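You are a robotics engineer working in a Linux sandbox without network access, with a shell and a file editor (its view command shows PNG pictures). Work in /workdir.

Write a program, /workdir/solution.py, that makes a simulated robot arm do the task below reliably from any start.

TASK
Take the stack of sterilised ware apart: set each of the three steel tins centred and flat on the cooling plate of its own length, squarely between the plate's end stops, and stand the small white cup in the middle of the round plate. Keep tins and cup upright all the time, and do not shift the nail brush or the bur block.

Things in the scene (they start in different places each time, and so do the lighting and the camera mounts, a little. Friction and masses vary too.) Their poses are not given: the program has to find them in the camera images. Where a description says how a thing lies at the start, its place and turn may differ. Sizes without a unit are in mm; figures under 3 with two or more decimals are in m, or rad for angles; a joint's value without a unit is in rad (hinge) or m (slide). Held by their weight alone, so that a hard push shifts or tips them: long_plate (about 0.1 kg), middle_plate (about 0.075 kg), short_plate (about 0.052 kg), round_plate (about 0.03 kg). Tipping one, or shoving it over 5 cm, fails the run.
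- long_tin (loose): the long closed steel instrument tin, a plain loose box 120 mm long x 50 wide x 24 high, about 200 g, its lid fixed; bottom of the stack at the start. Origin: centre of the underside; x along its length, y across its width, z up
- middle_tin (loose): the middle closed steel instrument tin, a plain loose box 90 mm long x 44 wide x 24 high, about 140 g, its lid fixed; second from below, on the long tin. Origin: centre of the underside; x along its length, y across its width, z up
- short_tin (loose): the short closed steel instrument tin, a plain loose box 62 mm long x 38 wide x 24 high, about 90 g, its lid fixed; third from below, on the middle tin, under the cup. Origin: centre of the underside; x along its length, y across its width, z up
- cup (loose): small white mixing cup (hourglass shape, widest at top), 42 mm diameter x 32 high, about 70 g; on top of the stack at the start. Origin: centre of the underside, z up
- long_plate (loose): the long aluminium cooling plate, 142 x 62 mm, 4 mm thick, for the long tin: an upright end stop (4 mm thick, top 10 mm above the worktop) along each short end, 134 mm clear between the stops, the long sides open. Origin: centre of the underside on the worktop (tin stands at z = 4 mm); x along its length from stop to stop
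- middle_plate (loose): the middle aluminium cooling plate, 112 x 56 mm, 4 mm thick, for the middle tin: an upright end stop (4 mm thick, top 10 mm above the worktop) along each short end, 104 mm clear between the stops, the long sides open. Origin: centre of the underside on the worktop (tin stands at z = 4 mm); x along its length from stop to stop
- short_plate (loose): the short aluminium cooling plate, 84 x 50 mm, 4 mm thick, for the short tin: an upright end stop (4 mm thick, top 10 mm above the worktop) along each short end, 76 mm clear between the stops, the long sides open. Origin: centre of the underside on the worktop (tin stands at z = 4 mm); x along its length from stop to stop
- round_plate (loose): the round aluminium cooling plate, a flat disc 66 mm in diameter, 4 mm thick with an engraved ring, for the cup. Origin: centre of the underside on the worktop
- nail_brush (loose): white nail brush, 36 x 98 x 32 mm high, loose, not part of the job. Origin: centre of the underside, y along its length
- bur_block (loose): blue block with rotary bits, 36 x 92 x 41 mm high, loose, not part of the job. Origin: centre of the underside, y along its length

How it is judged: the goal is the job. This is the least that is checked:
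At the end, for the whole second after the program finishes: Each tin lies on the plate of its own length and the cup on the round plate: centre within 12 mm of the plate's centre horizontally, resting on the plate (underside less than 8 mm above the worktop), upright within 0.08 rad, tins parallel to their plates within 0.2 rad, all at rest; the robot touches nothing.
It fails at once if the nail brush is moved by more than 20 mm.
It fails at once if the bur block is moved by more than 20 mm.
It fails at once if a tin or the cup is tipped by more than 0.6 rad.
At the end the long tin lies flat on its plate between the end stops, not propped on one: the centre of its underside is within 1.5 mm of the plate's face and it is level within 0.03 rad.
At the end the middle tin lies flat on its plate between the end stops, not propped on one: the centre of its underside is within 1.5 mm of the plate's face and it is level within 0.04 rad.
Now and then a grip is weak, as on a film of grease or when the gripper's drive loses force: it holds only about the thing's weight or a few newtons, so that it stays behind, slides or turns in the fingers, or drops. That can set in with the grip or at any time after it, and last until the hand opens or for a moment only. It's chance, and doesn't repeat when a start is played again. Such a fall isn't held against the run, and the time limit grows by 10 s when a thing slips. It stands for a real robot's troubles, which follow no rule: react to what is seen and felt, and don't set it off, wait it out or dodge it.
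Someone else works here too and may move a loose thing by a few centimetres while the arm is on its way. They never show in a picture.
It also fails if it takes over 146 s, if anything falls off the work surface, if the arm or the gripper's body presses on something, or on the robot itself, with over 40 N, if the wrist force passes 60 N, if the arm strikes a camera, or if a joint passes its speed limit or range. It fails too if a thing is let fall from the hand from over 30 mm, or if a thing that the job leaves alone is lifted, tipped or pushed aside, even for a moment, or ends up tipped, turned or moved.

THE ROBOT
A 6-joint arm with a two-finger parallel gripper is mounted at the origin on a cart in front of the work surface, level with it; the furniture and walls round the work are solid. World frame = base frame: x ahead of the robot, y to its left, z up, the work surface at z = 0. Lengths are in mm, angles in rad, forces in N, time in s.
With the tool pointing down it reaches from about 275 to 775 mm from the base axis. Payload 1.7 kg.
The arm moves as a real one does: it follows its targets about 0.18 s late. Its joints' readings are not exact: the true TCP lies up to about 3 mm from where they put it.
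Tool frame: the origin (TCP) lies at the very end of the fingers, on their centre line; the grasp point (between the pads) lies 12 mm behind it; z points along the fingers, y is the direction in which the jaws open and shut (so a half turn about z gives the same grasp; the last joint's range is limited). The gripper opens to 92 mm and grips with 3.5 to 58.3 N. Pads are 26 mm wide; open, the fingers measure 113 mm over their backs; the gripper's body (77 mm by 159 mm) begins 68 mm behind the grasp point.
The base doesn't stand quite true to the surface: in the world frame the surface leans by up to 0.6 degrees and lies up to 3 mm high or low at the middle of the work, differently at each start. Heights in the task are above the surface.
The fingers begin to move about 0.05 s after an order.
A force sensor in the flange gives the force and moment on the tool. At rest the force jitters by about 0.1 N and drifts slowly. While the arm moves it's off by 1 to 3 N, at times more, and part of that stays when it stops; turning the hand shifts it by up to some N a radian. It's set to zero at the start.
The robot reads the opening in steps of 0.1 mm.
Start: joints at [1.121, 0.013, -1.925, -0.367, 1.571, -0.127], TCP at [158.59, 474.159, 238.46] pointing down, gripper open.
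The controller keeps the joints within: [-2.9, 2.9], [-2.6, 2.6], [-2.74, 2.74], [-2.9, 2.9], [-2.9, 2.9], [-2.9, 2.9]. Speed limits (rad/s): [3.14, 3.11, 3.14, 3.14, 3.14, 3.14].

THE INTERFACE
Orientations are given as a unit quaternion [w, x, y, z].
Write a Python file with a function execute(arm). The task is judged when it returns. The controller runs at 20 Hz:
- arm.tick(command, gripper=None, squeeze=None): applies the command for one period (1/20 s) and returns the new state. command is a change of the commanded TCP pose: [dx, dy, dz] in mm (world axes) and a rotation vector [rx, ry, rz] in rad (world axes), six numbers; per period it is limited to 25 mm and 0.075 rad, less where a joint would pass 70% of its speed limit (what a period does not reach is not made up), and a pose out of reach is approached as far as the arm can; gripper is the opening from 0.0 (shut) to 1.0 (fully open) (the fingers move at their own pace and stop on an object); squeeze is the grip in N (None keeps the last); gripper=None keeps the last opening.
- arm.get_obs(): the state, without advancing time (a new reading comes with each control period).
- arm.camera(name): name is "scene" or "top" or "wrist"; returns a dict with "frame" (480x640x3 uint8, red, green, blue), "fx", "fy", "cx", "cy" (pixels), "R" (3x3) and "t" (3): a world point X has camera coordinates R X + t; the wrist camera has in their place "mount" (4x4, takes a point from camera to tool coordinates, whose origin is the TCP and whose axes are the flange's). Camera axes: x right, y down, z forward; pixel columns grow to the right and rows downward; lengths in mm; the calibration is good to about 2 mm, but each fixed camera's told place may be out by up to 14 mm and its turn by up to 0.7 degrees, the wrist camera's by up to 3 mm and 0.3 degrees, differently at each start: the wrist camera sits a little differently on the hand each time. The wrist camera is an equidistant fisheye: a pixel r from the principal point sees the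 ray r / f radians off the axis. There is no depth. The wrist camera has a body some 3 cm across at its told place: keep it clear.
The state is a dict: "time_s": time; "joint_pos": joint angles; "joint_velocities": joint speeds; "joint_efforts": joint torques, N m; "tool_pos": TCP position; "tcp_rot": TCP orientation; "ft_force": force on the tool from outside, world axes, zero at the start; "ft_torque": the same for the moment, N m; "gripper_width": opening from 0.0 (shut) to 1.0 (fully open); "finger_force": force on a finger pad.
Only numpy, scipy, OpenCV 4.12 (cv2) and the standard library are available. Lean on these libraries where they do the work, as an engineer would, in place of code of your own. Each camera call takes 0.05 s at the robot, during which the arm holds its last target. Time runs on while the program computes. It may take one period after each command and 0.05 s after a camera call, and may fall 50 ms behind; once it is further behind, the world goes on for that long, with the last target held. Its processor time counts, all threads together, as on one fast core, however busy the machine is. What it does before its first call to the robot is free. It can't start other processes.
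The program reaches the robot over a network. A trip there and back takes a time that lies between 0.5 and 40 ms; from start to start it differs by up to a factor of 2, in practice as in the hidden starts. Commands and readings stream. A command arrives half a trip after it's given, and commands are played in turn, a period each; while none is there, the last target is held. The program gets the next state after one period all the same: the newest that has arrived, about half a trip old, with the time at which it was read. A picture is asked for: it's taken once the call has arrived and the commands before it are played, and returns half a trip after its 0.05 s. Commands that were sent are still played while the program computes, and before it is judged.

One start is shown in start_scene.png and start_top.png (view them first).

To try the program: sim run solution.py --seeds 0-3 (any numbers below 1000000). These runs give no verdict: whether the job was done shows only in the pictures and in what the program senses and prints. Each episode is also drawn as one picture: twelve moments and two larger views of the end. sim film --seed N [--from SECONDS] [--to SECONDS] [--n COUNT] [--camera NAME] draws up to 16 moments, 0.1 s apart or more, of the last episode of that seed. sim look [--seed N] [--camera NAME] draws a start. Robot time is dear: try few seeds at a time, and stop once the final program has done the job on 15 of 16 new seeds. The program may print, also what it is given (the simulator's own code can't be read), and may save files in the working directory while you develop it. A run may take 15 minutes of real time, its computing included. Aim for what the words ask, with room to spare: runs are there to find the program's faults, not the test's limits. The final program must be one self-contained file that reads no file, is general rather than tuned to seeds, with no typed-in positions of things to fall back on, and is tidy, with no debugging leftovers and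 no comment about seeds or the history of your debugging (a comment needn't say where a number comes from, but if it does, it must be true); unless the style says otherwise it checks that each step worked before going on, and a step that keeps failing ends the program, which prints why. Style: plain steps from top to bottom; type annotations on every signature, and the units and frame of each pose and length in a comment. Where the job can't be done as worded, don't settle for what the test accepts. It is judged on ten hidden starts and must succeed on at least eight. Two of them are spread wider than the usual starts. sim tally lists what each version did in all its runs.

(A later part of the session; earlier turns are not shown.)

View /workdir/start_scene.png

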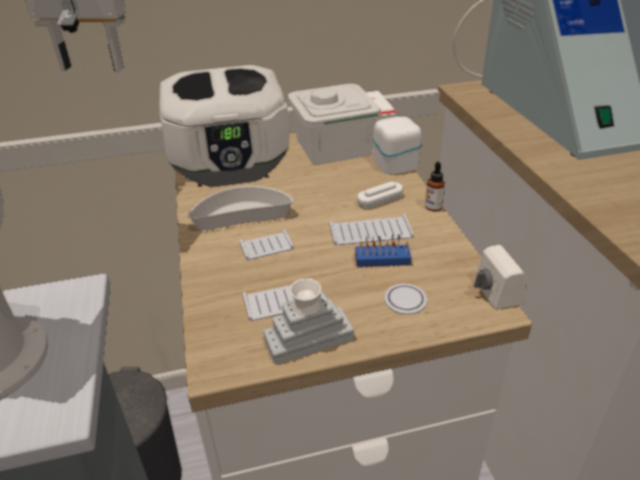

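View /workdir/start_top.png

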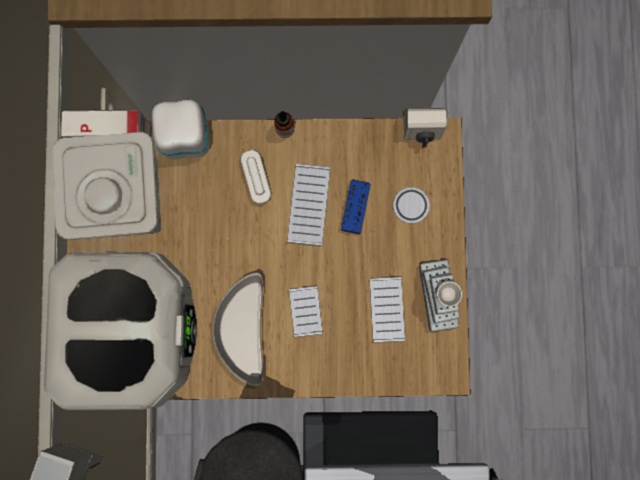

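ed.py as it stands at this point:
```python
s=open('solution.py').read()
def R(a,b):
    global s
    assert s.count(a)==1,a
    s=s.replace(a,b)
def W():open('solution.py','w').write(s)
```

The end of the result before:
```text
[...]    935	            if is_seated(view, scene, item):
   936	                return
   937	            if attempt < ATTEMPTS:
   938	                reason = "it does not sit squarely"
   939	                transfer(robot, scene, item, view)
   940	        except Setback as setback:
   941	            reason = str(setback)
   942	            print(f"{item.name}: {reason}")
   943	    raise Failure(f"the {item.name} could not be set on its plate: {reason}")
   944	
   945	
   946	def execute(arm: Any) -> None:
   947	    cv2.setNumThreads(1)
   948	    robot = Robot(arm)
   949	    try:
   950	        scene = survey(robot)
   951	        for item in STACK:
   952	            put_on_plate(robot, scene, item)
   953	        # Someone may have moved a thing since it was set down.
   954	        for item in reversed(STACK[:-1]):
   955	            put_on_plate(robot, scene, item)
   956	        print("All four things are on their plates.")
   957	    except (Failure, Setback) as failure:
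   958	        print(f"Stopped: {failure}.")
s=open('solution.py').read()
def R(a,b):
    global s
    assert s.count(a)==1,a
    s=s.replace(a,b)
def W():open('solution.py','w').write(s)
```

```bash
cd /workdir && cp solution.py sol_before_final.py && cat > e1.py <<'E'
from ed import *
R('''# Points on the undersides of the gripper's rail, its motor and the wrist camera, mm in the hand frame.
''','''# Points on the undersides of the gripper's rail, the boss behind it and the wrist camera, mm in the hand frame.
''')
R('''                        *((39 * np.cos(a), 39 * np.sin(a), 80) for a in np.linspace(0, 2 * np.pi, 60)),
''','''                        *itertools.product(range(-57, -24, 4), range(-18, 19, 6), (80,)),
''')
R('''def make_pose(position: Any, yaw: float = 0.0, roll: float = 0.0, pitch: float = 0.0) -> Array:
    """A pose at a position (mm), turned by yaw about z, then by roll and pitch about its own x and y (rad)."""''',
'''def make_pose(position: Any, yaw: float = 0.0, roll: float = 0.0) -> Array:
    """A pose at a position (mm), turned by yaw about z, then by roll about its own x (rad)."""''')
R('from_euler("ZXY", [yaw, roll, pitch])','from_euler("ZX", [yaw, roll])')
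R('the item then rests on one edge.','a tin then rests on one edge.')
R('''np.linspace(-1.6, 1.6, 17)]
''','''np.linspace(-1.6, 1.6, 33)]
        leans = [0.0]
''')
R('''LOOK_MAX_Y, 0, 1))), 0.0)]
''','''LOOK_MAX_Y, 0, 1))), 0.0)]
        leans = sorted(np.linspace(-MAX_LEAN, MAX_LEAN, 29), key=abs)
''')
R('''        for lean in sorted(np.linspace(-MAX_LEAN, MAX_LEAN, 29), key=abs):
            roll, pitch = (0.0, lean) if item.is_round else (lean, 0.0)
''','''        for lean in leans:
''')
R('make_pose(on_edge, yaw, roll, pitch)','make_pose(on_edge, yaw, lean)')
R('goal = at_height(seat, z) if item.is_round else make_pose((*seat[:2, 3], z), yaw_of(seat))','goal = make_pose((*seat[:2, 3], z), yaw_of(seat))')
W()
E
python3 e1.py && awk 'length>120{print FILENAME": "FNR}' solution.py; python3 -m pyflakes solution.py 2>&1 | head; sim run solution.py --seeds 1002,297,5 2>&1 | tail -60
```

```text
seed 1002: ran (78.43 s, 4.14 s of it while the program computed)
  peaks (forces smoothed over 0.04 s; joint_speed as a share of its limit): {'wrist_N': 6.24, 'joint_speed': 0.48}
  printed:
    cup: 1.5 mm and 0.000 rad from its seat
    short tin: 0.5 mm and 0.001 rad from its seat
    middle tin: 1.1 mm and 0.002 rad from its seat
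    long tin: 1.0 mm and 0.002 rad from its seat
    middle tin: 1.1 mm and 0.002 rad from its seat
    short tin: 0.5 mm and 0.002 rad from its seat
    cup: 1.6 mm and 0.000 rad from its seat
    All four things are on their plates.
seed 297: ran (74.92 s, 4.23 s of it while the program computed)
  peaks (forces smoothed over 0.04 s; joint_speed as a share of its limit): {'wrist_N': 8.66, 'joint_speed': 0.43}
  printed:
    cup: 0.7 mm and 0.000 rad from its seat
    short tin: 1.7 mm and 0.006 rad from its seat
    middle tin: 1.4 mm and 0.002 rad from its seat
    long tin: 1.5 mm and 0.001 rad from its seat
    middle tin: 1.5 mm and 0.003 rad from its seat
    short tin: 1.6 mm and 0.006 rad from its seat
    cup: 0.7 mm and 0.000 rad from its seat
    All four things are on their plates.
seed 5: ran (83.98 s, 4.3 s of it while the program computed)
  peaks (forces smoothed over 0.04 s; joint_speed as a share of its limit): {'wrist_N': 18.05, 'joint_speed': 0.36}
  printed:
    cup: 1.8 mm and 0.000 rad from its seat
    short tin: 1.2 mm and 0.002 rad from its seat
    middle tin: 1.2 mm and 0.000 rad from its seat
    long tin: the grip has weakened
    long tin: the hand met something
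    long tin: 1.3 mm and 0.005 rad from its seat
    middle tin: 1.2 mm and 0.000 rad from its seat
    short tin: 1.1 mm and 0.004 rad from its seat
    cup: 2.2 mm and 0.000 rad from its seat
    All four things are on their plates.
seed 5 drawn, picture: /workdir/pics/film_65_5.png
seed 297 drawn, picture: /workdir/pics/film_65_297.png
seed 1002 drawn, picture: /workdir/pics/film_65_1002.png
3 run
```

```bash
cd /workdir && cat mk.py pk.py; sim film --seed 5 --from 52 --to 68 --n 16
```

```text
# builds a logging copy of the solution for development
s=open('solution.py').read()
s+='''

import pickle,os,builtins
_exec=execute
class _Arm:
    def __init__(s,a):s.a=a;s.shots=[];s.log=[];s.txt=[]
    def get_obs(s):return s.a.get_obs()
    def tick(s,c,**k):
        o=s.a.tick(c,**k);s.log.append(o);return o
    def camera(s,n):
        c=s.a.camera(n);s.shots.append({**c,'obs':s.a.get_obs(),'name':n});return c
def execute(arm):
    global print,match_cup
    a=_Arm(arm)
    def print(*x):
        t='%.1f [%d] '%(arm.get_obs()['time_s'],len(a.shots)-1)+' '.join(map(str,x));a.txt.append(t);builtins.print(t)
    mc=match_cup;sc=[]
    def match_cup(*x):
        r=mc(*x);sc.append((len(a.shots)-1,r[1]));return r
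    try:_exec(a)
    finally:
        builtins.print('cup scores',{k:round(max(v for j,v in sc if j==k),2) for k,_ in sc})
        k=str(int(a.shots[0]['t'][0]*100))
        builtins.print('log',k)
        pickle.dump((a.shots,a.log,a.txt),open(f'/workdir/d/r{k}.pkl','wb'))
'''
open('dev.py','w').write(s)
from u import *
import sys
S,L,T=pickle.load(open(f'd/r{sys.argv[1]}.pkl','rb'))
F=np.array([o['ft_force'] for o in L]);n=np.linalg.norm(F-np.median(F,0),axis=1);k=n.argmax()
a,b=(float(sys.argv[2]),float(sys.argv[3])) if len(sys.argv)>2 else (L[k]['time_s']-.5,L[k]['time_s']+.8)
for o in L:
    if a<o['time_s']<b:print(round(o['time_s'],2),o['tool_pos'],round(o['gripper_width']*92,1),round(o['finger_force'],1),o['ft_force'],o['ft_torque'])
picture: /workdir/pics/part_3_5.png
```

View /workdir/pics/part_3_5.png

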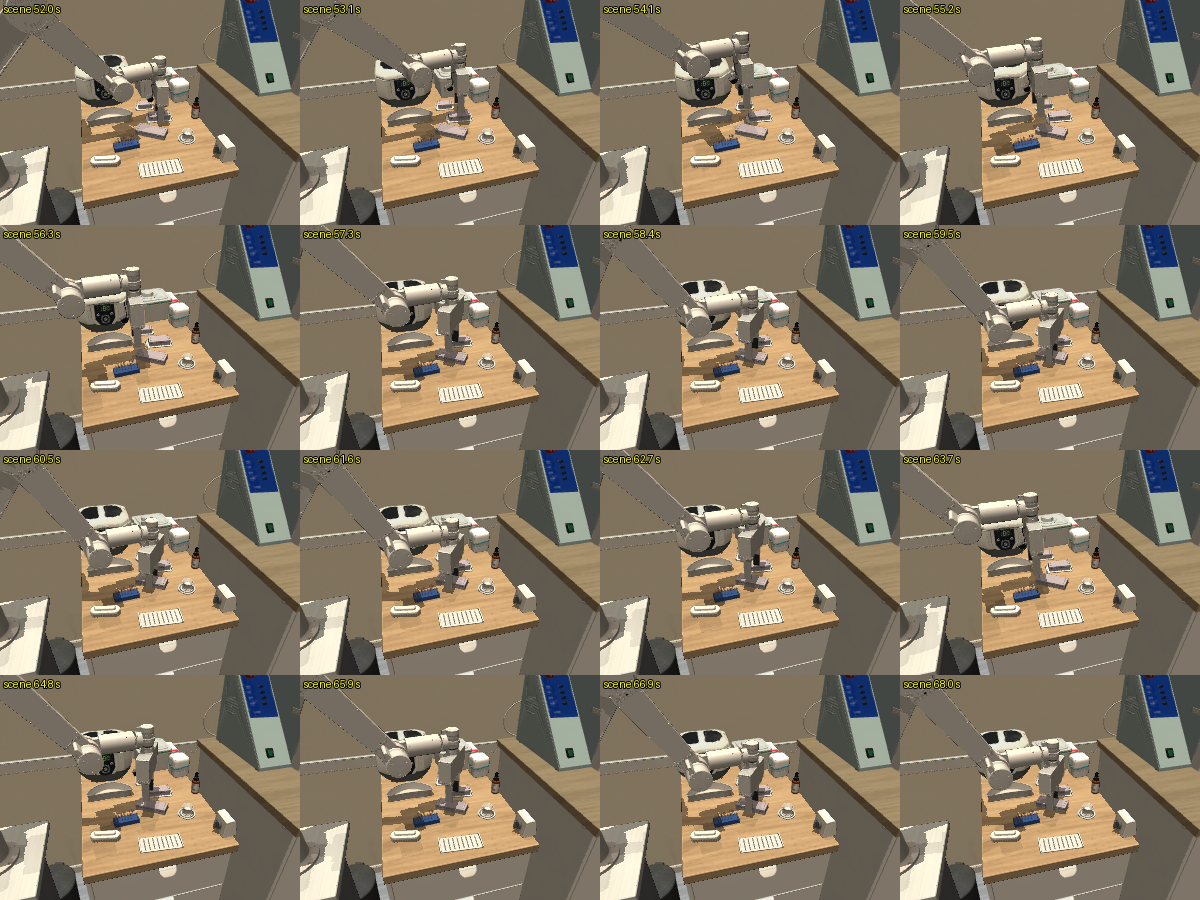

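```bash
cd /workdir && sim film --seed 5 --from 57 --to 64.5 --n 16 --camera wrist; sim film --seed 5 --from 67 --to 78 --n 16
```

```text
picture: /workdir/pics/part_4_5.png
picture: /workdir/pics/part_5_5.png
```

View /workdir/pics/part_4_5.png

View /workdir/pics/part_5_5.png

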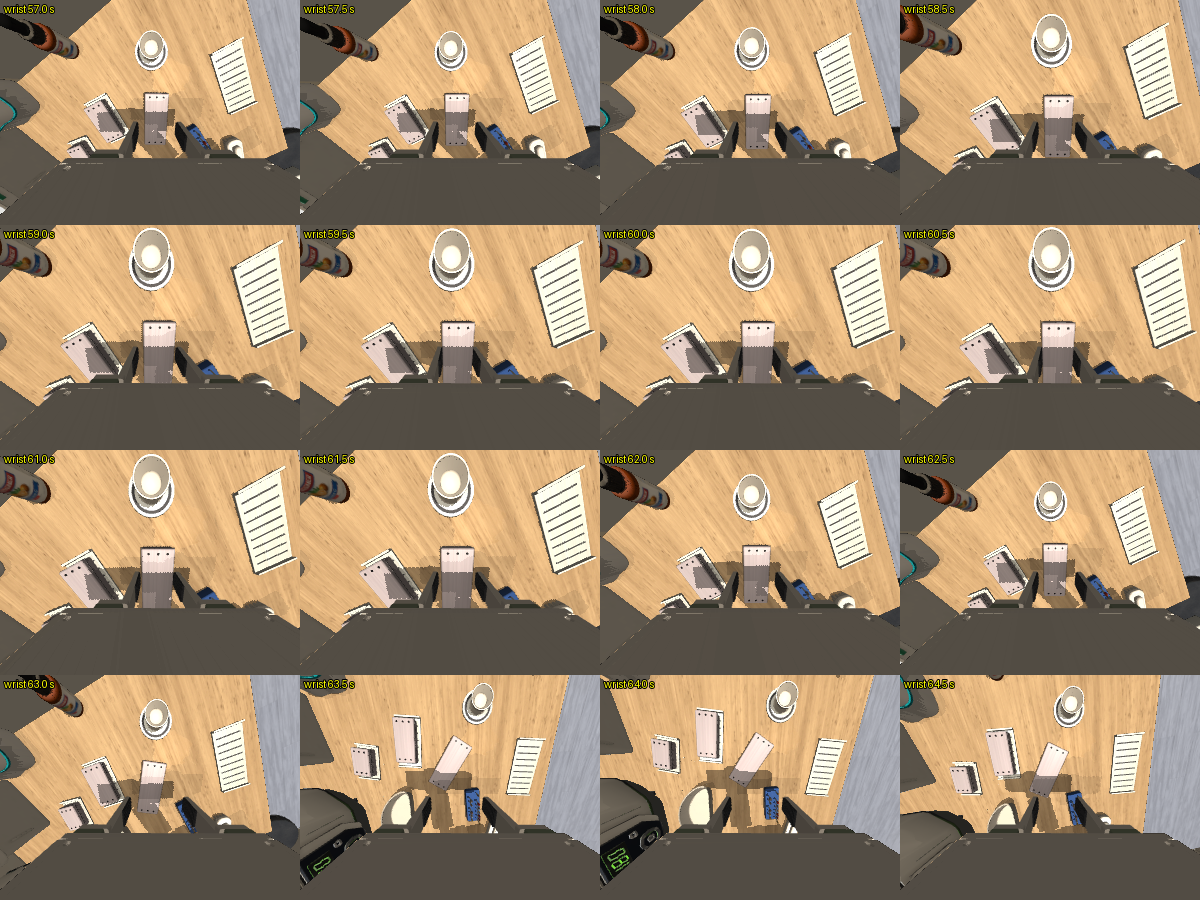

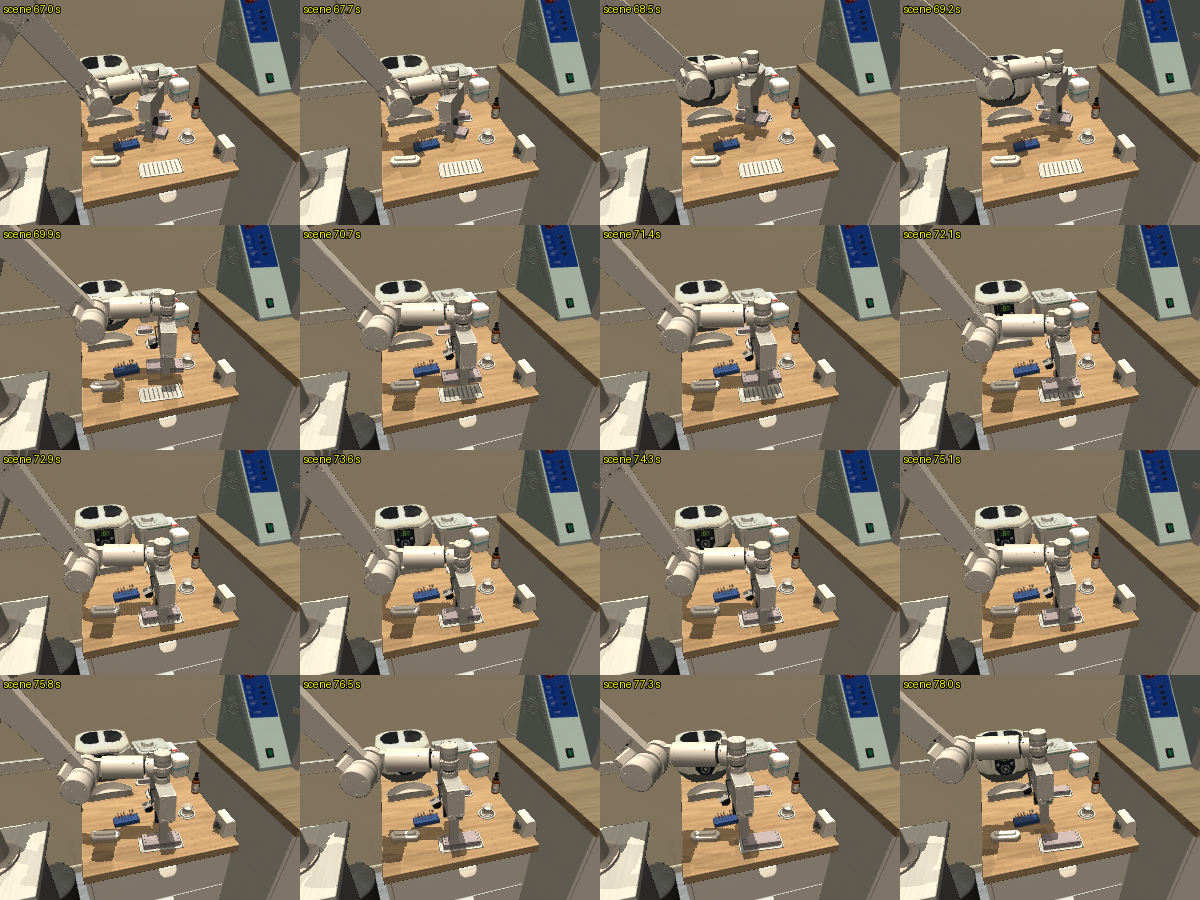

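```bash
cd /workdir && cat mkf.py; cat > mkw.py <<'E'
exec(open('mk.py').read())
s=open('dev.py').read()
s=s.replace('''def execute(arm):
    global print,match_cup
''','''_lift=lift;_done=set()
def lift(robot,scene,item,held):
    if item in (LONG_TIN,SHORT_TIN) and item not in _done:
        _done.add(item);robot.state=robot.arm.tick(np.zeros(6),squeeze=3.5);print('INJECT')
    return _lift(robot,scene,item,held)
def execute(arm):
    global print,match_cup
''')
open('devw.py','w').write(s)
E
python3 mkw.py && sim run devw.py --seeds 5
```

```text
s=open('dev.py').read()
s=s.replace("        o=s.a.tick(c,**k);s.log.append(o);return o","""        if s.log and s.log[-1]['finger_force']>20:s.d=getattr(s,'d',0)+np.hypot(c[0],c[1])
        else:s.d=0
        if not hasattr(s,'rng'):s.rng=np.random.default_rng();s.lim=s.rng.uniform(15,160);s.done=set();s.n=0
        w=round(s.log[-1]['gripper_width']*92) if s.log else 0
        key={39:0,40:0,38:1,44:2,50:3}.get(w,min(s.done,default=0))
        if s.d>s.lim and key not in s.done:
            s.done.add(key);s.n=5;s.w=w;s.soft=key==0 or s.rng.random()<.35;s.lim=s.rng.uniform(15,160);builtins.print('INJECT',key,s.soft,s.log[-1]['time_s'],s.log[-1]['tool_pos'].round())
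        if s.n:
            s.n-=1;k={'squeeze':3.5} if s.soft else {'gripper':(s.w+5)/92 if s.n else 0}
        o=s.a.tick(c,**k);s.log.append(o);return o""")
open('devf.py','w').write(s)
seed 5: ran (100.94 s, 4.59 s of it while the program computed)
  peaks (forces smoothed over 0.04 s; joint_speed as a share of its limit): {'wrist_N': 17.37, 'joint_speed': 0.37}
  printed:
    21.4 [8] cup: 2.6 mm and 0.000 rad from its seat
    26.6 [11] INJECT
    28.1 [11] short tin: the grip has weakened
    37.9 [15] short tin: it slid in the fingers
    57.8 [21] short tin: 1.2 mm and 0.002 rad from its seat
    71.3 [27] middle tin: 1.1 mm and 0.000 rad from its seat
    76.4 [30] INJECT
    78.1 [30] long tin: the grip has weakened
    78.3 [30] long tin: the hand met something
    94.2 [36] long tin: 1.3 mm and 0.004 rad from its seat
    96.4 [37] middle tin: 1.1 mm and 0.000 rad from its seat
    97.4 [38] short tin: 1.1 mm and 0.002 rad from its seat
    99.6 [39] cup: 2.2 mm and 0.000 rad from its seat
    99.6 [39] All four things are on their plates.
    cup scores {3: 0.78, 4: 0.85, 5: 0.69, 6: 0.68, 7: 0.69, 8: 0.95, 39: 0.96}
    log 14143
seed 5 drawn, picture: /workdir/pics/film_66_5.png
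1 run
```

```bash
cd /workdir && python3 pk.py 14143 75 79; echo; python3 pk.py 14143 26.4 28.4; echo;  python3 pk.py 14143 32 38
```

```text
75.02 [542.5  126.97  40.82] 65.9 0.0 [ 2.97 -1.62 -0.14] [-0.14 -0.17 -0.1 ]
75.07 [542.22 126.93  38.08] 65.9 0.0 [ 2.95 -2.48  0.16] [-0.15 -0.17 -0.1 ]
75.12 [541.92 126.9   35.27] 65.9 0.0 [ 2.91 -1.49  0.85] [-0.12 -0.18 -0.11]
75.17 [541.69 126.87  32.47] 65.9 0.0 [ 3.26 -2.05 -0.81] [-0.16 -0.2  -0.11]
75.22 [541.54 126.85  29.73] 65.9 0.0 [ 3.6  -1.07 -0.26] [-0.14 -0.18 -0.11]
75.27 [541.44 126.83  27.05] 65.9 0.0 [ 2.87 -1.69  0.39] [-0.14 -0.17 -0.11]
75.32 [541.32 126.82  24.4 ] 65.9 0.0 [ 2.86 -1.75 -0.4 ] [-0.12 -0.16 -0.1 ]
75.37 [541.18 126.79  21.79] 65.9 0.0 [ 3.34 -0.77 -0.45] [-0.14 -0.2  -0.11]
75.42 [541.   126.78  19.25] 65.9 0.0 [ 3.25 -1.72 -0.44] [-0.14 -0.18 -0.13]
75.47 [540.8  126.76  16.8 ] 65.9 0.0 [ 2.95 -1.76 -0.32] [-0.12 -0.22 -0.12]
75.52 [540.59 126.73  14.48] 65.9 0.0 [ 2.61 -1.37 -0.41] [-0.12 -0.16 -0.1 ]
75.57 [540.36 126.71  12.3 ] 65.9 0.0 [ 2.92 -1.87 -0.37] [-0.12 -0.18 -0.11]
75.62 [540.15 126.68  10.29] 65.9 0.0 [ 2.98 -2.24 -0.13] [-0.15 -0.19 -0.11]
75.67 [539.94 126.66   8.49] 65.9 0.0 [ 3.09 -1.7   0.35] [-0.11 -0.19 -0.12]
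75.72 [539.74 126.64   6.91] 65.9 0.0 [ 2.86 -1.18 -0.53] [-0.13 -0.18 -0.11]
75.77 [539.73 126.63   5.66] 65.9 0.0 [ 2.94 -1.69 -0.35] [-0.16 -0.18 -0.12]
75.82 [539.94 126.65   4.82] 65.9 0.0 [ 2.58 -1.6   0.44] [-0.14 -0.18 -0.09]
75.87 [540.23 126.69   4.28] 65.9 0.0 [ 3.   -1.73  0.19] [-0.13 -0.18 -0.12]
75.92 [540.47 126.72   3.95] 65.9 0.0 [ 3.1  -1.78  0.49] [-0.12 -0.19 -0.12]
75.97 [540.64 126.74   3.78] 65.9 0.0 [ 3.17 -1.86  0.17] [-0.14 -0.2  -0.13]
76.02 [540.77 126.76   3.74] 65.9 0.0 [ 2.73 -1.88  0.15] [-0.13 -0.18 -0.1 ]
76.07 [540.88 126.77   3.77] 61.7 0.0 [ 2.88 -2.24  0.13] [-0.14 -0.2  -0.12]
76.12 [540.95 126.63   3.78] 51.4 0.0 [ 3.43 -4.05 -0.73] [-0.32 -0.21 -0.11]
76.17 [540.99 126.67   3.79] 49.9 30.0 [ 3.17 -2.72  0.01] [-0.22 -0.21 -0.11]
76.22 [541.01 126.68   3.79] 49.9 30.0 [ 2.48 -2.06  0.55] [-0.1  -0.11 -0.11]
76.27 [541.03 126.68   3.79] 49.9 30.0 [ 2.42 -2.22  0.52] [-0.1  -0.11 -0.11]
76.38 [541.07 126.68   3.78] 50.1 3.5 [ 2.22 -2.14  0.58] [-0.11 -0.12 -0.09]
76.43 [541.1  126.69   3.78] 50.1 3.5 [ 2.06 -1.92  0.86] [-0.1  -0.11 -0.11]
76.48 [541.1  126.69   3.79] 50.1 3.5 [ 2.47 -1.79  0.45] [-0.11 -0.12 -0.12]
76.53 [541.1  126.69   3.79] 50.1 3.5 [ 2.09 -1.86  0.4 ] [-0.1  -0.12 -0.12]
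76.58 [541.11 126.69   3.79] 50.1 3.5 [ 2.94 -1.66  0.45] [-0.09 -0.2  -0.1 ]
76.63 [541.1  126.69   3.79] 50.1 3.5 [ 2.9  -2.06  0.2 ] [-0.09 -0.21 -0.08]
76.68 [541.1  126.69   3.79] 50.1 3.5 [ 2.84 -1.81  0.21] [-0.1  -0.2  -0.11]
76.73 [541.11 126.69   3.79] 50.1 3.5 [ 3.06 -2.22  0.11] [-0.08 -0.23 -0.12]
76.78 [541.11 126.69   3.79] 50.1 3.5 [ 2.84 -1.83 -0.02] [-0.09 -0.23 -0.1 ]
76.83 [541.12 126.62   3.79] 50.1 3.5 [ 3.02 -1.15  0.08] [-0.01 -0.2  -0.1 ]
76.88 [541.15 126.51   3.78] 50.1 3.5 [ 2.95 -1.63  0.44] [-0.   -0.19 -0.11]
76.93 [541.17 126.42   3.78] 50.1 3.5 [ 2.91 -1.54 -0.28] [-0.02 -0.22 -0.11]
76.98 [541.19 126.35   3.78] 50.1 3.5 [ 2.96 -1.46  0.13] [-0.02 -0.2  -0.12]
77.03 [541.2  126.31   3.78] 50.1 3.5 [ 2.96 -1.33 -0.05] [-0.01 -0.22 -0.13]
77.08 [541.2  126.28   3.78] 50.1 3.5 [ 2.89 -1.35  0.06] [-0.01 -0.21 -0.12]
77.13 [541.21 126.27   3.78] 50.1 3.5 [ 3.09 -1.54  0.07] [-0.02 -0.2  -0.11]
77.18 [541.21 126.25   3.78] 50.1 3.5 [ 2.93 -1.62 -0.21] [-0.   -0.2  -0.11]
77.23 [541.19 126.24   3.67] 50.1 3.5 [ 3.36 -1.49  0.57] [-0.   -0.27 -0.13]
77.28 [541.26 126.21   3.38] 50.1 3.5 [ 3.07 -2.04  0.5 ] [-0.11 -0.2  -0.09]
77.33 [541.32 126.19   2.89] 50.1 3.5 [ 3.03 -1.78 -0.15] [-0.12 -0.21 -0.1 ]
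77.38 [541.3  126.18   2.23] 50.2 3.5 [ 2.92 -1.97  0.2 ] [-0.03 -0.25 -0.1 ]
77.43 [541.26 126.17   1.57] 50.2 3.5 [ 3.31 -1.76  0.1 ] [-0.05 -0.28 -0.12]
77.48 [541.22 126.17   0.95] 50.2 3.5 [ 3.15 -1.26  0.14] [-0.01 -0.28 -0.12]
77.53 [541.19 126.17   0.39] 50.2 3.5 [ 3.28 -1.04 -0.01] [-0.01 -0.29 -0.12]
77.58 [541.49 126.22   0.2 ] 50.1 5.2 [ 2.74 -1.78  4.15] [ 0.02 -0.16 -0.11]
77.63 [541.91 126.27   0.17] 50.1 5.4 [ 2.92 -1.97  5.59] [ 0.05 -0.17 -0.11]
77.68 [542.2  126.3    0.16] 50.2 4.8 [ 2.71 -1.67  6.02] [ 0.06 -0.16 -0.11]
77.73 [542.22 126.3    0.17] 50.2 4.2 [ 2.77 -1.87  4.83] [ 0.02 -0.18 -0.11]
77.78 [542.22 126.3    0.16] 50.2 4.2 [ 2.6  -1.54  4.64] [ 0.01 -0.18 -0.12]
77.83 [542.22 126.3    0.17] 50.2 4.3 [ 2.84 -1.82  5.09] [ 0.02 -0.26 -0.12]
77.88 [542.22 125.7    0.15] 54.3 9.2 [ -7.57 -11.36  19.11] [-1.53  1.62  0.02]
77.93 [542.35 125.09   0.23] 61.7 6.0 [-3.34 -8.55 12.32] [-1.14  0.86 -0.03]
77.98 [542.37 124.84   0.24] 64.4 6.8 [-4.15 -9.17 13.95] [-1.22  1.07 -0.02]
78.03 [542.38 124.75   0.25] 65.3 6.7 [-3.91 -9.01 13.9 ] [-1.22  1.01 -0.02]
78.08 [542.37 124.72   0.24] 65.7 6.6 [-3.87 -9.32 13.64] [-1.2   1.01 -0.02]
78.13 [542.38 124.71   0.25] 65.8 6.6 [-3.94 -9.13 13.54] [-1.2   0.99 -0.03]
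78.18 [542.37 124.7    0.25] 65.8 6.8 [-4.27 -9.57 13.94] [-1.23  1.08 -0.01]
78.23 [542.36 124.7    0.26] 65.8 6.2 [-3.21 -9.17 12.76] [-1.21  0.86 -0.04]
78.28 [542.3  124.69   0.31] 65.9 2.8 [ 3.27 -7.1   5.89] [-1.02 -0.31 -0.22]
78.33 [541.89 125.07   0.35] 65.9 0.3 [ 3.37 -1.48  1.02] [-0.14 -0.26 -0.13]
78.38 [541.43 125.13   0.67] 65.9 0.0 [ 2.2  -1.75  0.12] [-0.14 -0.14 -0.09]
78.43 [541.51 125.14   1.31] 65.9 0.0 [ 2.46 -1.3   0.19] [-0.12 -0.18 -0.11]
78.48 [541.6  125.15   1.81] 65.9 0.0 [ 2.5  -1.71  0.6 ] [-0.11 -0.17 -0.1 ]
78.53 [541.5  125.14   2.4 ] 65.9 0.0 [ 2.51 -1.78 -0.  ] [-0.14 -0.18 -0.11]
78.58 [541.49 125.14   3.76] 65.9 0.0 [ 2.29 -1.47 -0.09] [-0.14 -0.16 -0.11]
78.63 [541.77 125.18   6.33] 65.9 0.0 [ 2.04 -1.95 -0.82] [-0.17 -0.16 -0.09]
78.68 [542.18 125.21  10.06] 65.9 0.0 [ 2.43 -1.82  0.33] [-0.17 -0.17 -0.1 ]
78.73 [542.46 125.25  14.62] 65.9 0.0 [ 2.16 -2.17  0.04] [-0.16 -0.2  -0.12]
78.78 [542.6  125.3   19.76] 65.9 0.0 [ 3.14 -2.11  0.16] [-0.14 -0.16 -0.12]
78.83 [542.71 125.32  25.31] 65.9 0.0 [ 3.11 -2.05  0.36] [-0.14 -0.18 -0.1 ]
78.88 [542.82 125.33  31.05] 65.9 0.0 [ 3.61 -2.2   0.01] [-0.17 -0.19 -0.11]
78.93 [542.97 125.35  36.75] 65.9 0.0 [ 3.68 -1.56 -0.09] [-0.17 -0.18 -0.1 ]
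78.98 [543.04 125.36  42.09] 65.9 0.0 [ 2.88 -2.47 -0.22] [-0.16 -0.19 -0.12]

26.43 [544.11 121.14  50.63] 38.0 30.0 [ 3.01 -2.89  0.37] [-0.2  -0.2  -0.15]
26.48 [544.13 121.14  50.62] 38.0 30.0 [ 2.72 -2.59  1.  ] [-0.15 -0.16 -0.15]
26.53 [544.14 121.14  50.62] 38.0 30.0 [ 2.82 -2.66  1.19] [-0.17 -0.15 -0.14]
26.65 [544.15 121.14  50.59] 38.1 3.5 [ 2.82 -2.92  1.77] [-0.18 -0.18 -0.15]
26.7 [544.15 121.15  50.6 ] 38.1 3.5 [ 2.79 -2.6   2.33] [-0.18 -0.15 -0.14]
26.75 [544.15 121.14  50.6 ] 38.1 3.5 [ 2.61 -2.66  2.28] [-0.18 -0.16 -0.15]
26.8 [544.15 121.14  50.6 ] 38.1 3.5 [ 2.7  -2.5   1.91] [-0.17 -0.16 -0.13]
26.85 [544.15 121.14  50.6 ] 38.1 3.5 [ 2.94 -2.52  1.88] [-0.18 -0.16 -0.15]
26.9 [544.15 121.14  50.59] 38.1 3.5 [ 2.75 -2.56  1.98] [-0.17 -0.16 -0.16]
26.95 [544.15 121.14  50.59] 38.1 3.5 [ 2.61 -2.54  2.43] [-0.16 -0.16 -0.14]
27.0 [544.15 121.14  50.6 ] 38.1 3.5 [ 2.81 -2.79  2.31] [-0.16 -0.16 -0.14]
27.05 [544.16 121.14  50.6 ] 38.1 3.5 [ 2.85 -2.66  1.94] [-0.18 -0.17 -0.14]
27.1 [544.16 121.14  50.6 ] 38.1 3.5 [ 2.46 -2.99  2.22] [-0.18 -0.16 -0.14]
27.15 [544.16 121.14  50.6 ] 38.1 3.5 [ 3.1  -2.33  2.02] [-0.17 -0.2  -0.15]
27.2 [544.16 121.14  50.6 ] 38.1 3.5 [ 2.84 -2.53  1.86] [-0.19 -0.19 -0.15]
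27.25 [544.15 121.14  50.59] 38.1 3.5 [ 2.59 -2.72  1.87] [-0.18 -0.2  -0.15]
27.3 [544.16 121.14  50.6 ] 38.1 3.5 [ 2.66 -2.34  1.8 ] [-0.18 -0.2  -0.15]
27.35 [544.16 121.14  50.6 ] 38.1 3.5 [ 2.92 -2.61  1.93] [-0.18 -0.2  -0.14]
27.4 [544.16 121.14  50.6 ] 38.1 3.5 [ 3.03 -2.49  1.93] [-0.18 -0.21 -0.16]
27.45 [544.16 121.14  50.59] 38.1 3.5 [ 2.78 -2.48  2.19] [-0.17 -0.18 -0.15]
27.5 [544.17 121.14  50.5 ] 38.1 3.5 [ 2.25 -2.79  6.25] [-0.19 -0.05 -0.13]
27.55 [544.33 121.16  50.37] 38.1 3.5 [ 1.64 -2.76  6.93] [-0.17  0.02 -0.14]
27.6 [544.37 121.16  50.14] 38.1 3.5 [ 3.48 -2.8   6.55] [-0.18 -0.3  -0.14]
27.65 [544.37 121.16  50.14] 38.1 3.5 [ 3.29 -2.93  6.26] [-0.19 -0.3  -0.13]
27.7 [544.38 121.16  50.15] 38.1 3.5 [ 3.07 -2.79  5.73] [-0.19 -0.31 -0.14]
27.75 [544.38 121.17  50.16] 38.0 30.0 [ 2.67 -2.93  7.45] [-0.19 -0.19 -0.13]
27.8 [543.88 121.11  49.69] 42.2 0.0 [ 2.98 -2.5   0.59] [-0.18 -0.2  -0.15]
27.85 [543.24 121.05  49.12] 49.7 0.0 [ 2.76 -2.88 -0.15] [-0.19 -0.18 -0.14]
27.9 [543.1  121.03  48.99] 52.5 0.0 [ 2.82 -2.6  -0.19] [-0.2  -0.18 -0.13]
27.95 [543.1  121.03  49.  ] 53.5 0.0 [ 2.66 -3.03 -0.26] [-0.21 -0.17 -0.15]
28.0 [543.1  121.03  49.01] 53.8 0.0 [ 2.87 -2.92 -0.25] [-0.19 -0.18 -0.14]
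28.05 [543.09 121.03  49.12] 54.0 0.0 [ 2.63 -2.46  0.1 ] [-0.2  -0.17 -0.14]
28.1 [543.19 121.04  49.42] 54.0 0.0 [ 3.08 -2.91 -0.05] [-0.2  -0.18 -0.14]
28.15 [543.31 121.05  49.79] 54.0 0.0 [ 2.66 -2.94 -0.23] [-0.21 -0.18 -0.13]
28.2 [543.33 121.06  50.21] 54.0 0.0 [ 2.89 -2.61 -0.47] [-0.22 -0.18 -0.14]
28.25 [543.21 121.04  50.86] 54.0 0.0 [ 3.32 -2.28 -0.64] [-0.19 -0.19 -0.14]
28.3 [543.   121.02  52.07] 54.0 0.0 [ 2.99 -2.3  -0.49] [-0.19 -0.18 -0.14]
28.35 [542.75 120.99  54.05] 54.0 0.0 [ 3.33 -2.35 -0.41] [-0.19 -0.2  -0.15]

32.01 [545.73 121.19  88.34] 54.0 0.0 [ 3.1  -3.01  0.46] [-0.19 -0.19 -0.14]
32.06 [546.03 121.78  88.37] 54.0 0.0 [ 2.63 -2.7   0.34] [-0.19 -0.18 -0.14]
32.11 [546.21 122.27  88.37] 54.0 0.0 [ 2.57 -2.78 -0.18] [-0.19 -0.18 -0.13]
32.16 [546.32 122.67  88.3 ] 54.0 0.0 [ 2.97 -2.98  0.07] [-0.18 -0.17 -0.13]
32.21 [546.38 122.96  88.19] 54.0 0.0 [ 2.74 -2.63  0.19] [-0.17 -0.19 -0.13]
32.26 [546.41 123.17  88.08] 54.0 0.0 [ 2.97 -2.85  0.16] [-0.18 -0.17 -0.13]
32.31 [546.44 123.27  87.97] 54.0 0.0 [ 2.91 -2.58  0.16] [-0.19 -0.17 -0.15]
32.42 [546.5  123.42  87.86] 54.0 0.0 [ 2.72 -3.25  0.22] [-0.2  -0.17 -0.14]
32.47 [546.54 123.46  87.83] 54.0 0.0 [ 2.58 -2.72  0.38] [-0.2  -0.17 -0.14]
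32.52 [546.58 123.48  87.77] 54.0 0.0 [ 2.5  -2.86  0.55] [-0.2  -0.17 -0.14]
32.57 [546.69 123.5   87.62] 54.0 0.0 [ 2.92 -2.83  0.55] [-0.18 -0.17 -0.14]
32.62 [546.88 123.51  87.29] 54.0 0.0 [ 2.74 -2.8   0.52] [-0.2  -0.17 -0.15]
32.67 [547.14 123.54  86.7 ] 54.0 0.0 [ 2.77 -2.62  0.36] [-0.21 -0.16 -0.12]
32.72 [547.45 123.56  85.81] 54.0 0.0 [ 2.35 -2.73 -0.43] [-0.19 -0.18 -0.13]
32.77 [547.82 123.6   84.61] 54.0 0.0 [ 2.68 -3.46 -0.62] [-0.21 -0.15 -0.13]
32.82 [548.14 123.63  83.07] 54.0 0.0 [ 3.4  -2.66 -0.23] [-0.16 -0.2  -0.13]
32.87 [548.06 123.62  80.91] 54.0 0.0 [ 3.63 -3.34 -0.07] [-0.21 -0.18 -0.14]
32.92 [547.67 123.58  78.25] 54.0 0.0 [ 3.61 -2.88 -0.42] [-0.19 -0.21 -0.17]
32.97 [547.18 123.52  75.33] 54.0 0.0 [ 3.09 -2.03  0.55] [-0.15 -0.18 -0.13]
33.02 [546.78 123.47  72.38] 54.0 0.0 [ 2.95 -2.17  0.22] [-0.15 -0.2  -0.15]
33.07 [546.51 123.44  69.51] 54.0 0.0 [ 2.94 -2.77 -0.12] [-0.16 -0.2  -0.14]
33.12 [546.33 123.43  66.75] 54.0 0.0 [ 3.33 -2.95  0.06] [-0.17 -0.21 -0.15]
33.17 [546.2  123.41  64.09] 54.0 0.0 [ 3.69 -2.88  0.04] [-0.18 -0.23 -0.18]
33.22 [546.08 123.39  61.57] 54.0 0.0 [ 3.38 -2.76 -0.07] [-0.19 -0.2  -0.16]
33.27 [545.97 123.38  59.23] 54.0 0.0 [ 3.72 -1.83  0.66] [-0.14 -0.2  -0.15]
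33.32 [545.88 123.37  57.12] 54.0 0.0 [ 3.51 -2.21 -0.05] [-0.15 -0.21 -0.15]
33.37 [545.79 123.36  55.29] 54.0 0.0 [ 2.49 -3.01  0.16] [-0.17 -0.15 -0.12]
33.42 [545.73 123.35  53.79] 54.0 0.0 [ 2.06 -3.43  0.12] [-0.18 -0.18 -0.13]
33.47 [545.68 123.35  52.63] 54.0 0.0 [ 2.27 -2.68 -0.03] [-0.2  -0.18 -0.12]
33.52 [545.66 123.35  51.85] 54.0 0.0 [ 2.75 -2.75 -0.3 ] [-0.19 -0.19 -0.15]
33.57 [545.68 123.35  51.45] 54.0 0.0 [ 2.55 -2.78 -0.36] [-0.19 -0.17 -0.14]
33.62 [545.75 123.36  51.31] 54.0 0.0 [ 2.7  -2.65 -0.42] [-0.2  -0.17 -0.13]
33.67 [545.84 123.37  51.33] 54.0 0.0 [ 2.79 -3.09 -0.23] [-0.21 -0.17 -0.13]
33.72 [545.9  123.37  51.37] 49.7 0.0 [ 2.95 -2.85  0.16] [-0.2  -0.16 -0.14]
33.77 [545.92 123.32  51.37] 39.5 0.0 [ 3.42 -2.95  0.15] [-0.18 -0.22 -0.14]
33.82 [545.95 123.33  51.37] 38.0 30.0 [ 2.94 -2.97  0.13] [-0.2  -0.2  -0.16]
33.87 [545.96 123.33  51.37] 38.0 30.0 [ 2.76 -2.54  0.57] [-0.19 -0.16 -0.15]
33.92 [545.97 123.33  51.36] 38.0 30.0 [ 2.76 -2.81  0.79] [-0.18 -0.14 -0.13]
34.02 [546.06 123.05  51.36] 38.0 30.0 [ 2.92 -2.39  2.22] [-0.08 -0.2  -0.13]
34.08 [546.1  122.91  51.36] 38.0 30.0 [ 2.85 -1.98  1.66] [-0.05 -0.21 -0.14]
34.12 [546.12 122.79  51.35] 38.0 30.0 [ 3.14 -1.98  1.54] [-0.06 -0.2  -0.14]
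34.17 [546.13 122.69  51.35] 38.0 30.0 [ 3.39 -1.96  2.33] [-0.02 -0.28 -0.16]
34.23 [545.69 122.54  51.39] 38.0 30.0 [ 3.5  -2.23  1.23] [-0.14 -0.33 -0.15]
34.27 [544.63 122.33  51.94] 38.0 30.0 [ 3.11 -1.96 -1.94] [-0.17 -0.17 -0.15]
34.33 [544.11 122.23  54.05] 38.0 30.0 [ 2.78 -2.33 -1.31] [-0.17 -0.18 -0.15]
34.38 [544.14 122.22  57.38] 38.0 30.0 [ 2.18 -2.6  -1.54] [-0.19 -0.17 -0.13]
34.42 [544.24 122.23  60.94] 38.0 30.0 [ 2.22 -2.47 -2.18] [-0.2  -0.18 -0.14]
34.48 [544.43 122.25  64.17] 38.0 30.0 [ 2.67 -2.96 -1.08] [-0.2  -0.18 -0.15]
34.52 [544.88 122.3   66.82] 38.0 30.0 [ 2.74 -2.48 -0.97] [-0.2  -0.17 -0.15]
34.58 [545.38 122.36  68.61] 38.0 9.8 [ 3.17 -2.24 -1.34] [-0.21 -0.2  -0.14]
34.62 [545.7  122.38  69.51] 38.0 7.6 [ 2.85 -2.51 -0.41] [-0.19 -0.19 -0.14]
34.67 [545.63 122.38  69.61] 37.8 30.0 [ 2.76 -2.39 -1.85] [-0.17 -0.15 -0.13]
34.78 [545.47 122.36  69.47] 37.8 30.0 [ 2.66 -2.1  -1.39] [-0.18 -0.16 -0.12]
34.83 [545.49 122.37  69.49] 37.8 30.0 [ 2.57 -2.34 -1.42] [-0.18 -0.18 -0.12]
34.88 [545.56 122.37  69.54] 37.8 30.0 [ 2.58 -2.26 -1.05] [-0.16 -0.16 -0.12]
34.93 [545.63 122.38  69.6 ] 37.8 30.0 [ 2.65 -2.29 -1.21] [-0.18 -0.17 -0.14]
34.98 [545.67 122.38  69.66] 37.8 30.0 [ 2.56 -2.4  -1.23] [-0.17 -0.17 -0.12]
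35.03 [545.75 122.4   69.83] 37.8 30.0 [ 2.62 -2.02 -1.45] [-0.16 -0.16 -0.11]
35.08 [545.83 122.4   70.01] 37.8 30.0 [ 2.51 -2.26 -1.44] [-0.15 -0.16 -0.13]
35.13 [545.89 122.41  70.13] 37.8 30.0 [ 2.54 -2.12 -1.43] [-0.18 -0.16 -0.12]
35.18 [545.93 122.41  70.21] 37.8 30.0 [ 2.72 -2.4  -1.42] [-0.19 -0.16 -0.13]
35.23 [545.94 122.41  70.23] 37.8 30.0 [ 2.37 -2.46 -1.2 ] [-0.19 -0.16 -0.13]
35.28 [545.95 122.42  70.23] 37.8 30.0 [ 2.81 -2.42 -1.27] [-0.19 -0.17 -0.13]
35.33 [545.95 122.41  70.23] 37.8 30.0 [ 2.56 -2.74 -1.64] [-0.19 -0.17 -0.13]
35.38 [545.95 122.42  70.23] 37.8 30.0 [ 2.65 -2.34 -1.01] [-0.19 -0.17 -0.12]
35.43 [546.06 122.42  70.32] 37.8 30.0 [ 2.54 -2.38 -1.68] [-0.18 -0.14 -0.13]
35.48 [546.6  122.49  70.54] 37.8 30.0 [ 3.25 -2.61 -0.68] [-0.16 -0.18 -0.13]
35.53 [546.97 122.53  70.12] 37.8 30.0 [ 2.94 -1.86 -0.86] [-0.16 -0.18 -0.11]
35.58 [547.02 122.53  69.03] 37.8 30.0 [ 2.17 -2.76 -0.54] [-0.16 -0.18 -0.13]
35.63 [546.96 122.53  67.71] 37.8 30.0 [ 2.77 -2.8  -1.27] [-0.18 -0.19 -0.14]
35.68 [546.92 122.52  66.46] 37.8 30.0 [ 2.48 -2.63 -1.21] [-0.17 -0.17 -0.16]
35.73 [546.93 122.52  65.4 ] 37.8 30.0 [ 2.54 -1.95 -0.28] [-0.15 -0.18 -0.14]
35.78 [546.98 122.53  64.53] 37.8 30.0 [ 2.36 -2.45 -0.88] [-0.16 -0.16 -0.12]
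35.83 [547.01 122.53  63.78] 37.8 30.0 [ 2.7  -2.68 -0.99] [-0.17 -0.18 -0.12]
35.88 [546.88 122.56  62.98] 37.8 30.0 [ 2.38 -2.36 -1.03] [-0.17 -0.16 -0.12]
35.93 [546.65 122.54  62.15] 37.8 30.0 [ 3.16 -2.4  -1.16] [-0.16 -0.18 -0.13]
35.98 [546.45 122.51  61.38] 37.8 30.0 [ 2.87 -2.61 -0.96] [-0.14 -0.17 -0.12]
36.03 [546.3  122.5   60.69] 37.8 30.0 [ 3.33 -2.16 -0.99] [-0.16 -0.21 -0.14]
36.08 [546.21 122.49  60.08] 37.8 30.0 [ 3.31 -1.81 -1.4 ] [-0.15 -0.22 -0.15]
36.13 [546.17 122.48  59.54] 37.8 30.0 [ 3.51 -1.95 -1.19] [-0.14 -0.21 -0.16]
36.18 [546.13 122.48  59.04] 37.8 30.0 [ 3.16 -2.12 -0.77] [-0.15 -0.2  -0.14]
36.23 [546.11 122.47  58.55] 37.8 30.0 [ 3.57 -2.47 -0.94] [-0.14 -0.21 -0.14]
36.28 [546.08 122.47  58.07] 37.8 30.0 [ 3.25 -2.18 -0.71] [-0.13 -0.19 -0.16]
36.33 [546.06 122.47  57.59] 37.8 30.0 [ 3.49 -2.06 -0.41] [-0.14 -0.22 -0.15]
36.38 [546.04 122.47  57.11] 37.8 30.0 [ 3.1  -2.76 -0.58] [-0.13 -0.19 -0.14]
36.43 [546.03 122.47  56.65] 37.8 30.0 [ 3.26 -2.53  0.11] [-0.14 -0.19 -0.14]
36.48 [546.3  122.56  56.53] 37.8 30.0 [ 2.94 -2.42  3.34] [-0.07 -0.03 -0.12]
36.53 [546.58 122.62  56.48] 37.8 30.0 [ 2.13 -2.87  5.57] [-0.04  0.05 -0.12]
36.58 [546.72 122.65  56.45] 37.8 30.0 [ 2.18 -3.16  6.82] [-0.02  0.13 -0.11]
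36.63 [546.72 122.65  56.45] 37.8 30.0 [ 1.95 -3.16  6.47] [-0.03  0.15 -0.11]
36.68 [546.7  122.64  56.43] 37.8 30.0 [ 3.41 -3.3   7.67] [-0.01 -0.2  -0.17]
36.73 [546.67 122.64  56.47] 37.8 30.0 [ 4.35 -2.71  6.76] [ 0.02 -0.36 -0.18]
36.78 [546.51 122.62  56.48] 37.8 30.0 [ 3.9  -2.99  5.38] [-0.01 -0.34 -0.17]
36.83 [546.36 122.6   56.48] 37.8 30.0 [ 3.78 -2.83  4.79] [-0.03 -0.31 -0.18]
36.88 [546.27 122.59  56.48] 37.8 30.0 [ 3.59 -2.95  4.81] [-0.02 -0.31 -0.16]
36.93 [546.25 122.59  56.47] 37.8 30.0 [ 3.59 -2.8   5.4 ] [-0.03 -0.29 -0.16]
36.98 [546.26 122.59  56.47] 37.8 30.0 [ 3.23 -2.75  5.15] [-0.04 -0.17 -0.15]
37.03 [546.26 122.59  56.47] 37.8 30.0 [ 2.86 -2.95  5.36] [-0.05 -0.17 -0.15]
37.08 [546.26 122.59  56.47] 37.8 30.0 [ 2.98 -3.07  4.99] [-0.04 -0.19 -0.15]
37.13 [546.25 122.59  56.47] 37.8 30.0 [ 2.95 -3.15  4.76] [-0.05 -0.18 -0.15]
37.18 [546.25 122.59  56.47] 37.8 30.0 [ 3.05 -3.27  5.04] [-0.05 -0.17 -0.15]
37.23 [546.29 122.6   56.49] 37.8 30.0 [ 1.65 -2.94  4.59] [-0.06  0.04 -0.11]
37.28 [546.4  122.61  56.46] 37.8 30.0 [ 1.74 -3.17  5.72] [-0.03  0.08 -0.1 ]
37.33 [546.66 122.65  56.4 ] 37.8 30.0 [ 1.49 -2.94  8.07] [ 0.03  0.2  -0.09]
37.38 [546.99 122.69  56.37] 37.8 30.0 [ 1.3  -2.97 10.09] [ 0.1   0.28 -0.09]
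37.43 [547.35 122.75  56.35] 37.8 30.0 [ 0.65 -3.16 11.63] [ 0.13  0.36 -0.08]
37.48 [547.58 122.8   56.35] 37.8 30.0 [ 1.09 -3.1  10.94] [ 0.11  0.36 -0.1 ]
37.53 [547.62 122.82  56.39] 37.8 30.0 [ 1.12 -2.86  9.9 ] [ 0.09  0.31 -0.1 ]
37.58 [547.63 122.82  56.39] 37.8 30.0 [ 1.41 -3.13  9.77] [ 0.11  0.31 -0.1 ]
37.63 [547.61 122.8   56.37] 37.8 30.0 [ 1.87 -3.04 10.35] [ 0.12  0.1  -0.12]
37.68 [547.02 122.72  55.8 ] 42.2 0.0 [ 2.99 -2.4   1.11] [-0.17 -0.21 -0.15]
37.73 [546.46 122.66  55.29] 49.7 0.0 [ 3.13 -2.87  0.41] [-0.19 -0.21 -0.15]
37.78 [546.29 122.64  55.13] 52.5 0.0 [ 2.81 -2.69  0.41] [-0.18 -0.21 -0.14]
37.83 [546.18 122.63  55.03] 53.5 0.0 [ 3.03 -2.64 -0.04] [-0.2  -0.19 -0.14]
37.88 [546.06 122.61  54.92] 53.8 0.0 [ 3.42 -2.63 -0.06] [-0.19 -0.21 -0.15]
37.93 [545.97 122.61  54.85] 54.0 0.0 [ 3.29 -2.62 -0.02] [-0.19 -0.21 -0.15]
37.98 [545.95 122.6   54.92] 54.0 0.0 [ 3.76 -2.32  0.39] [-0.17 -0.21 -0.15]
```

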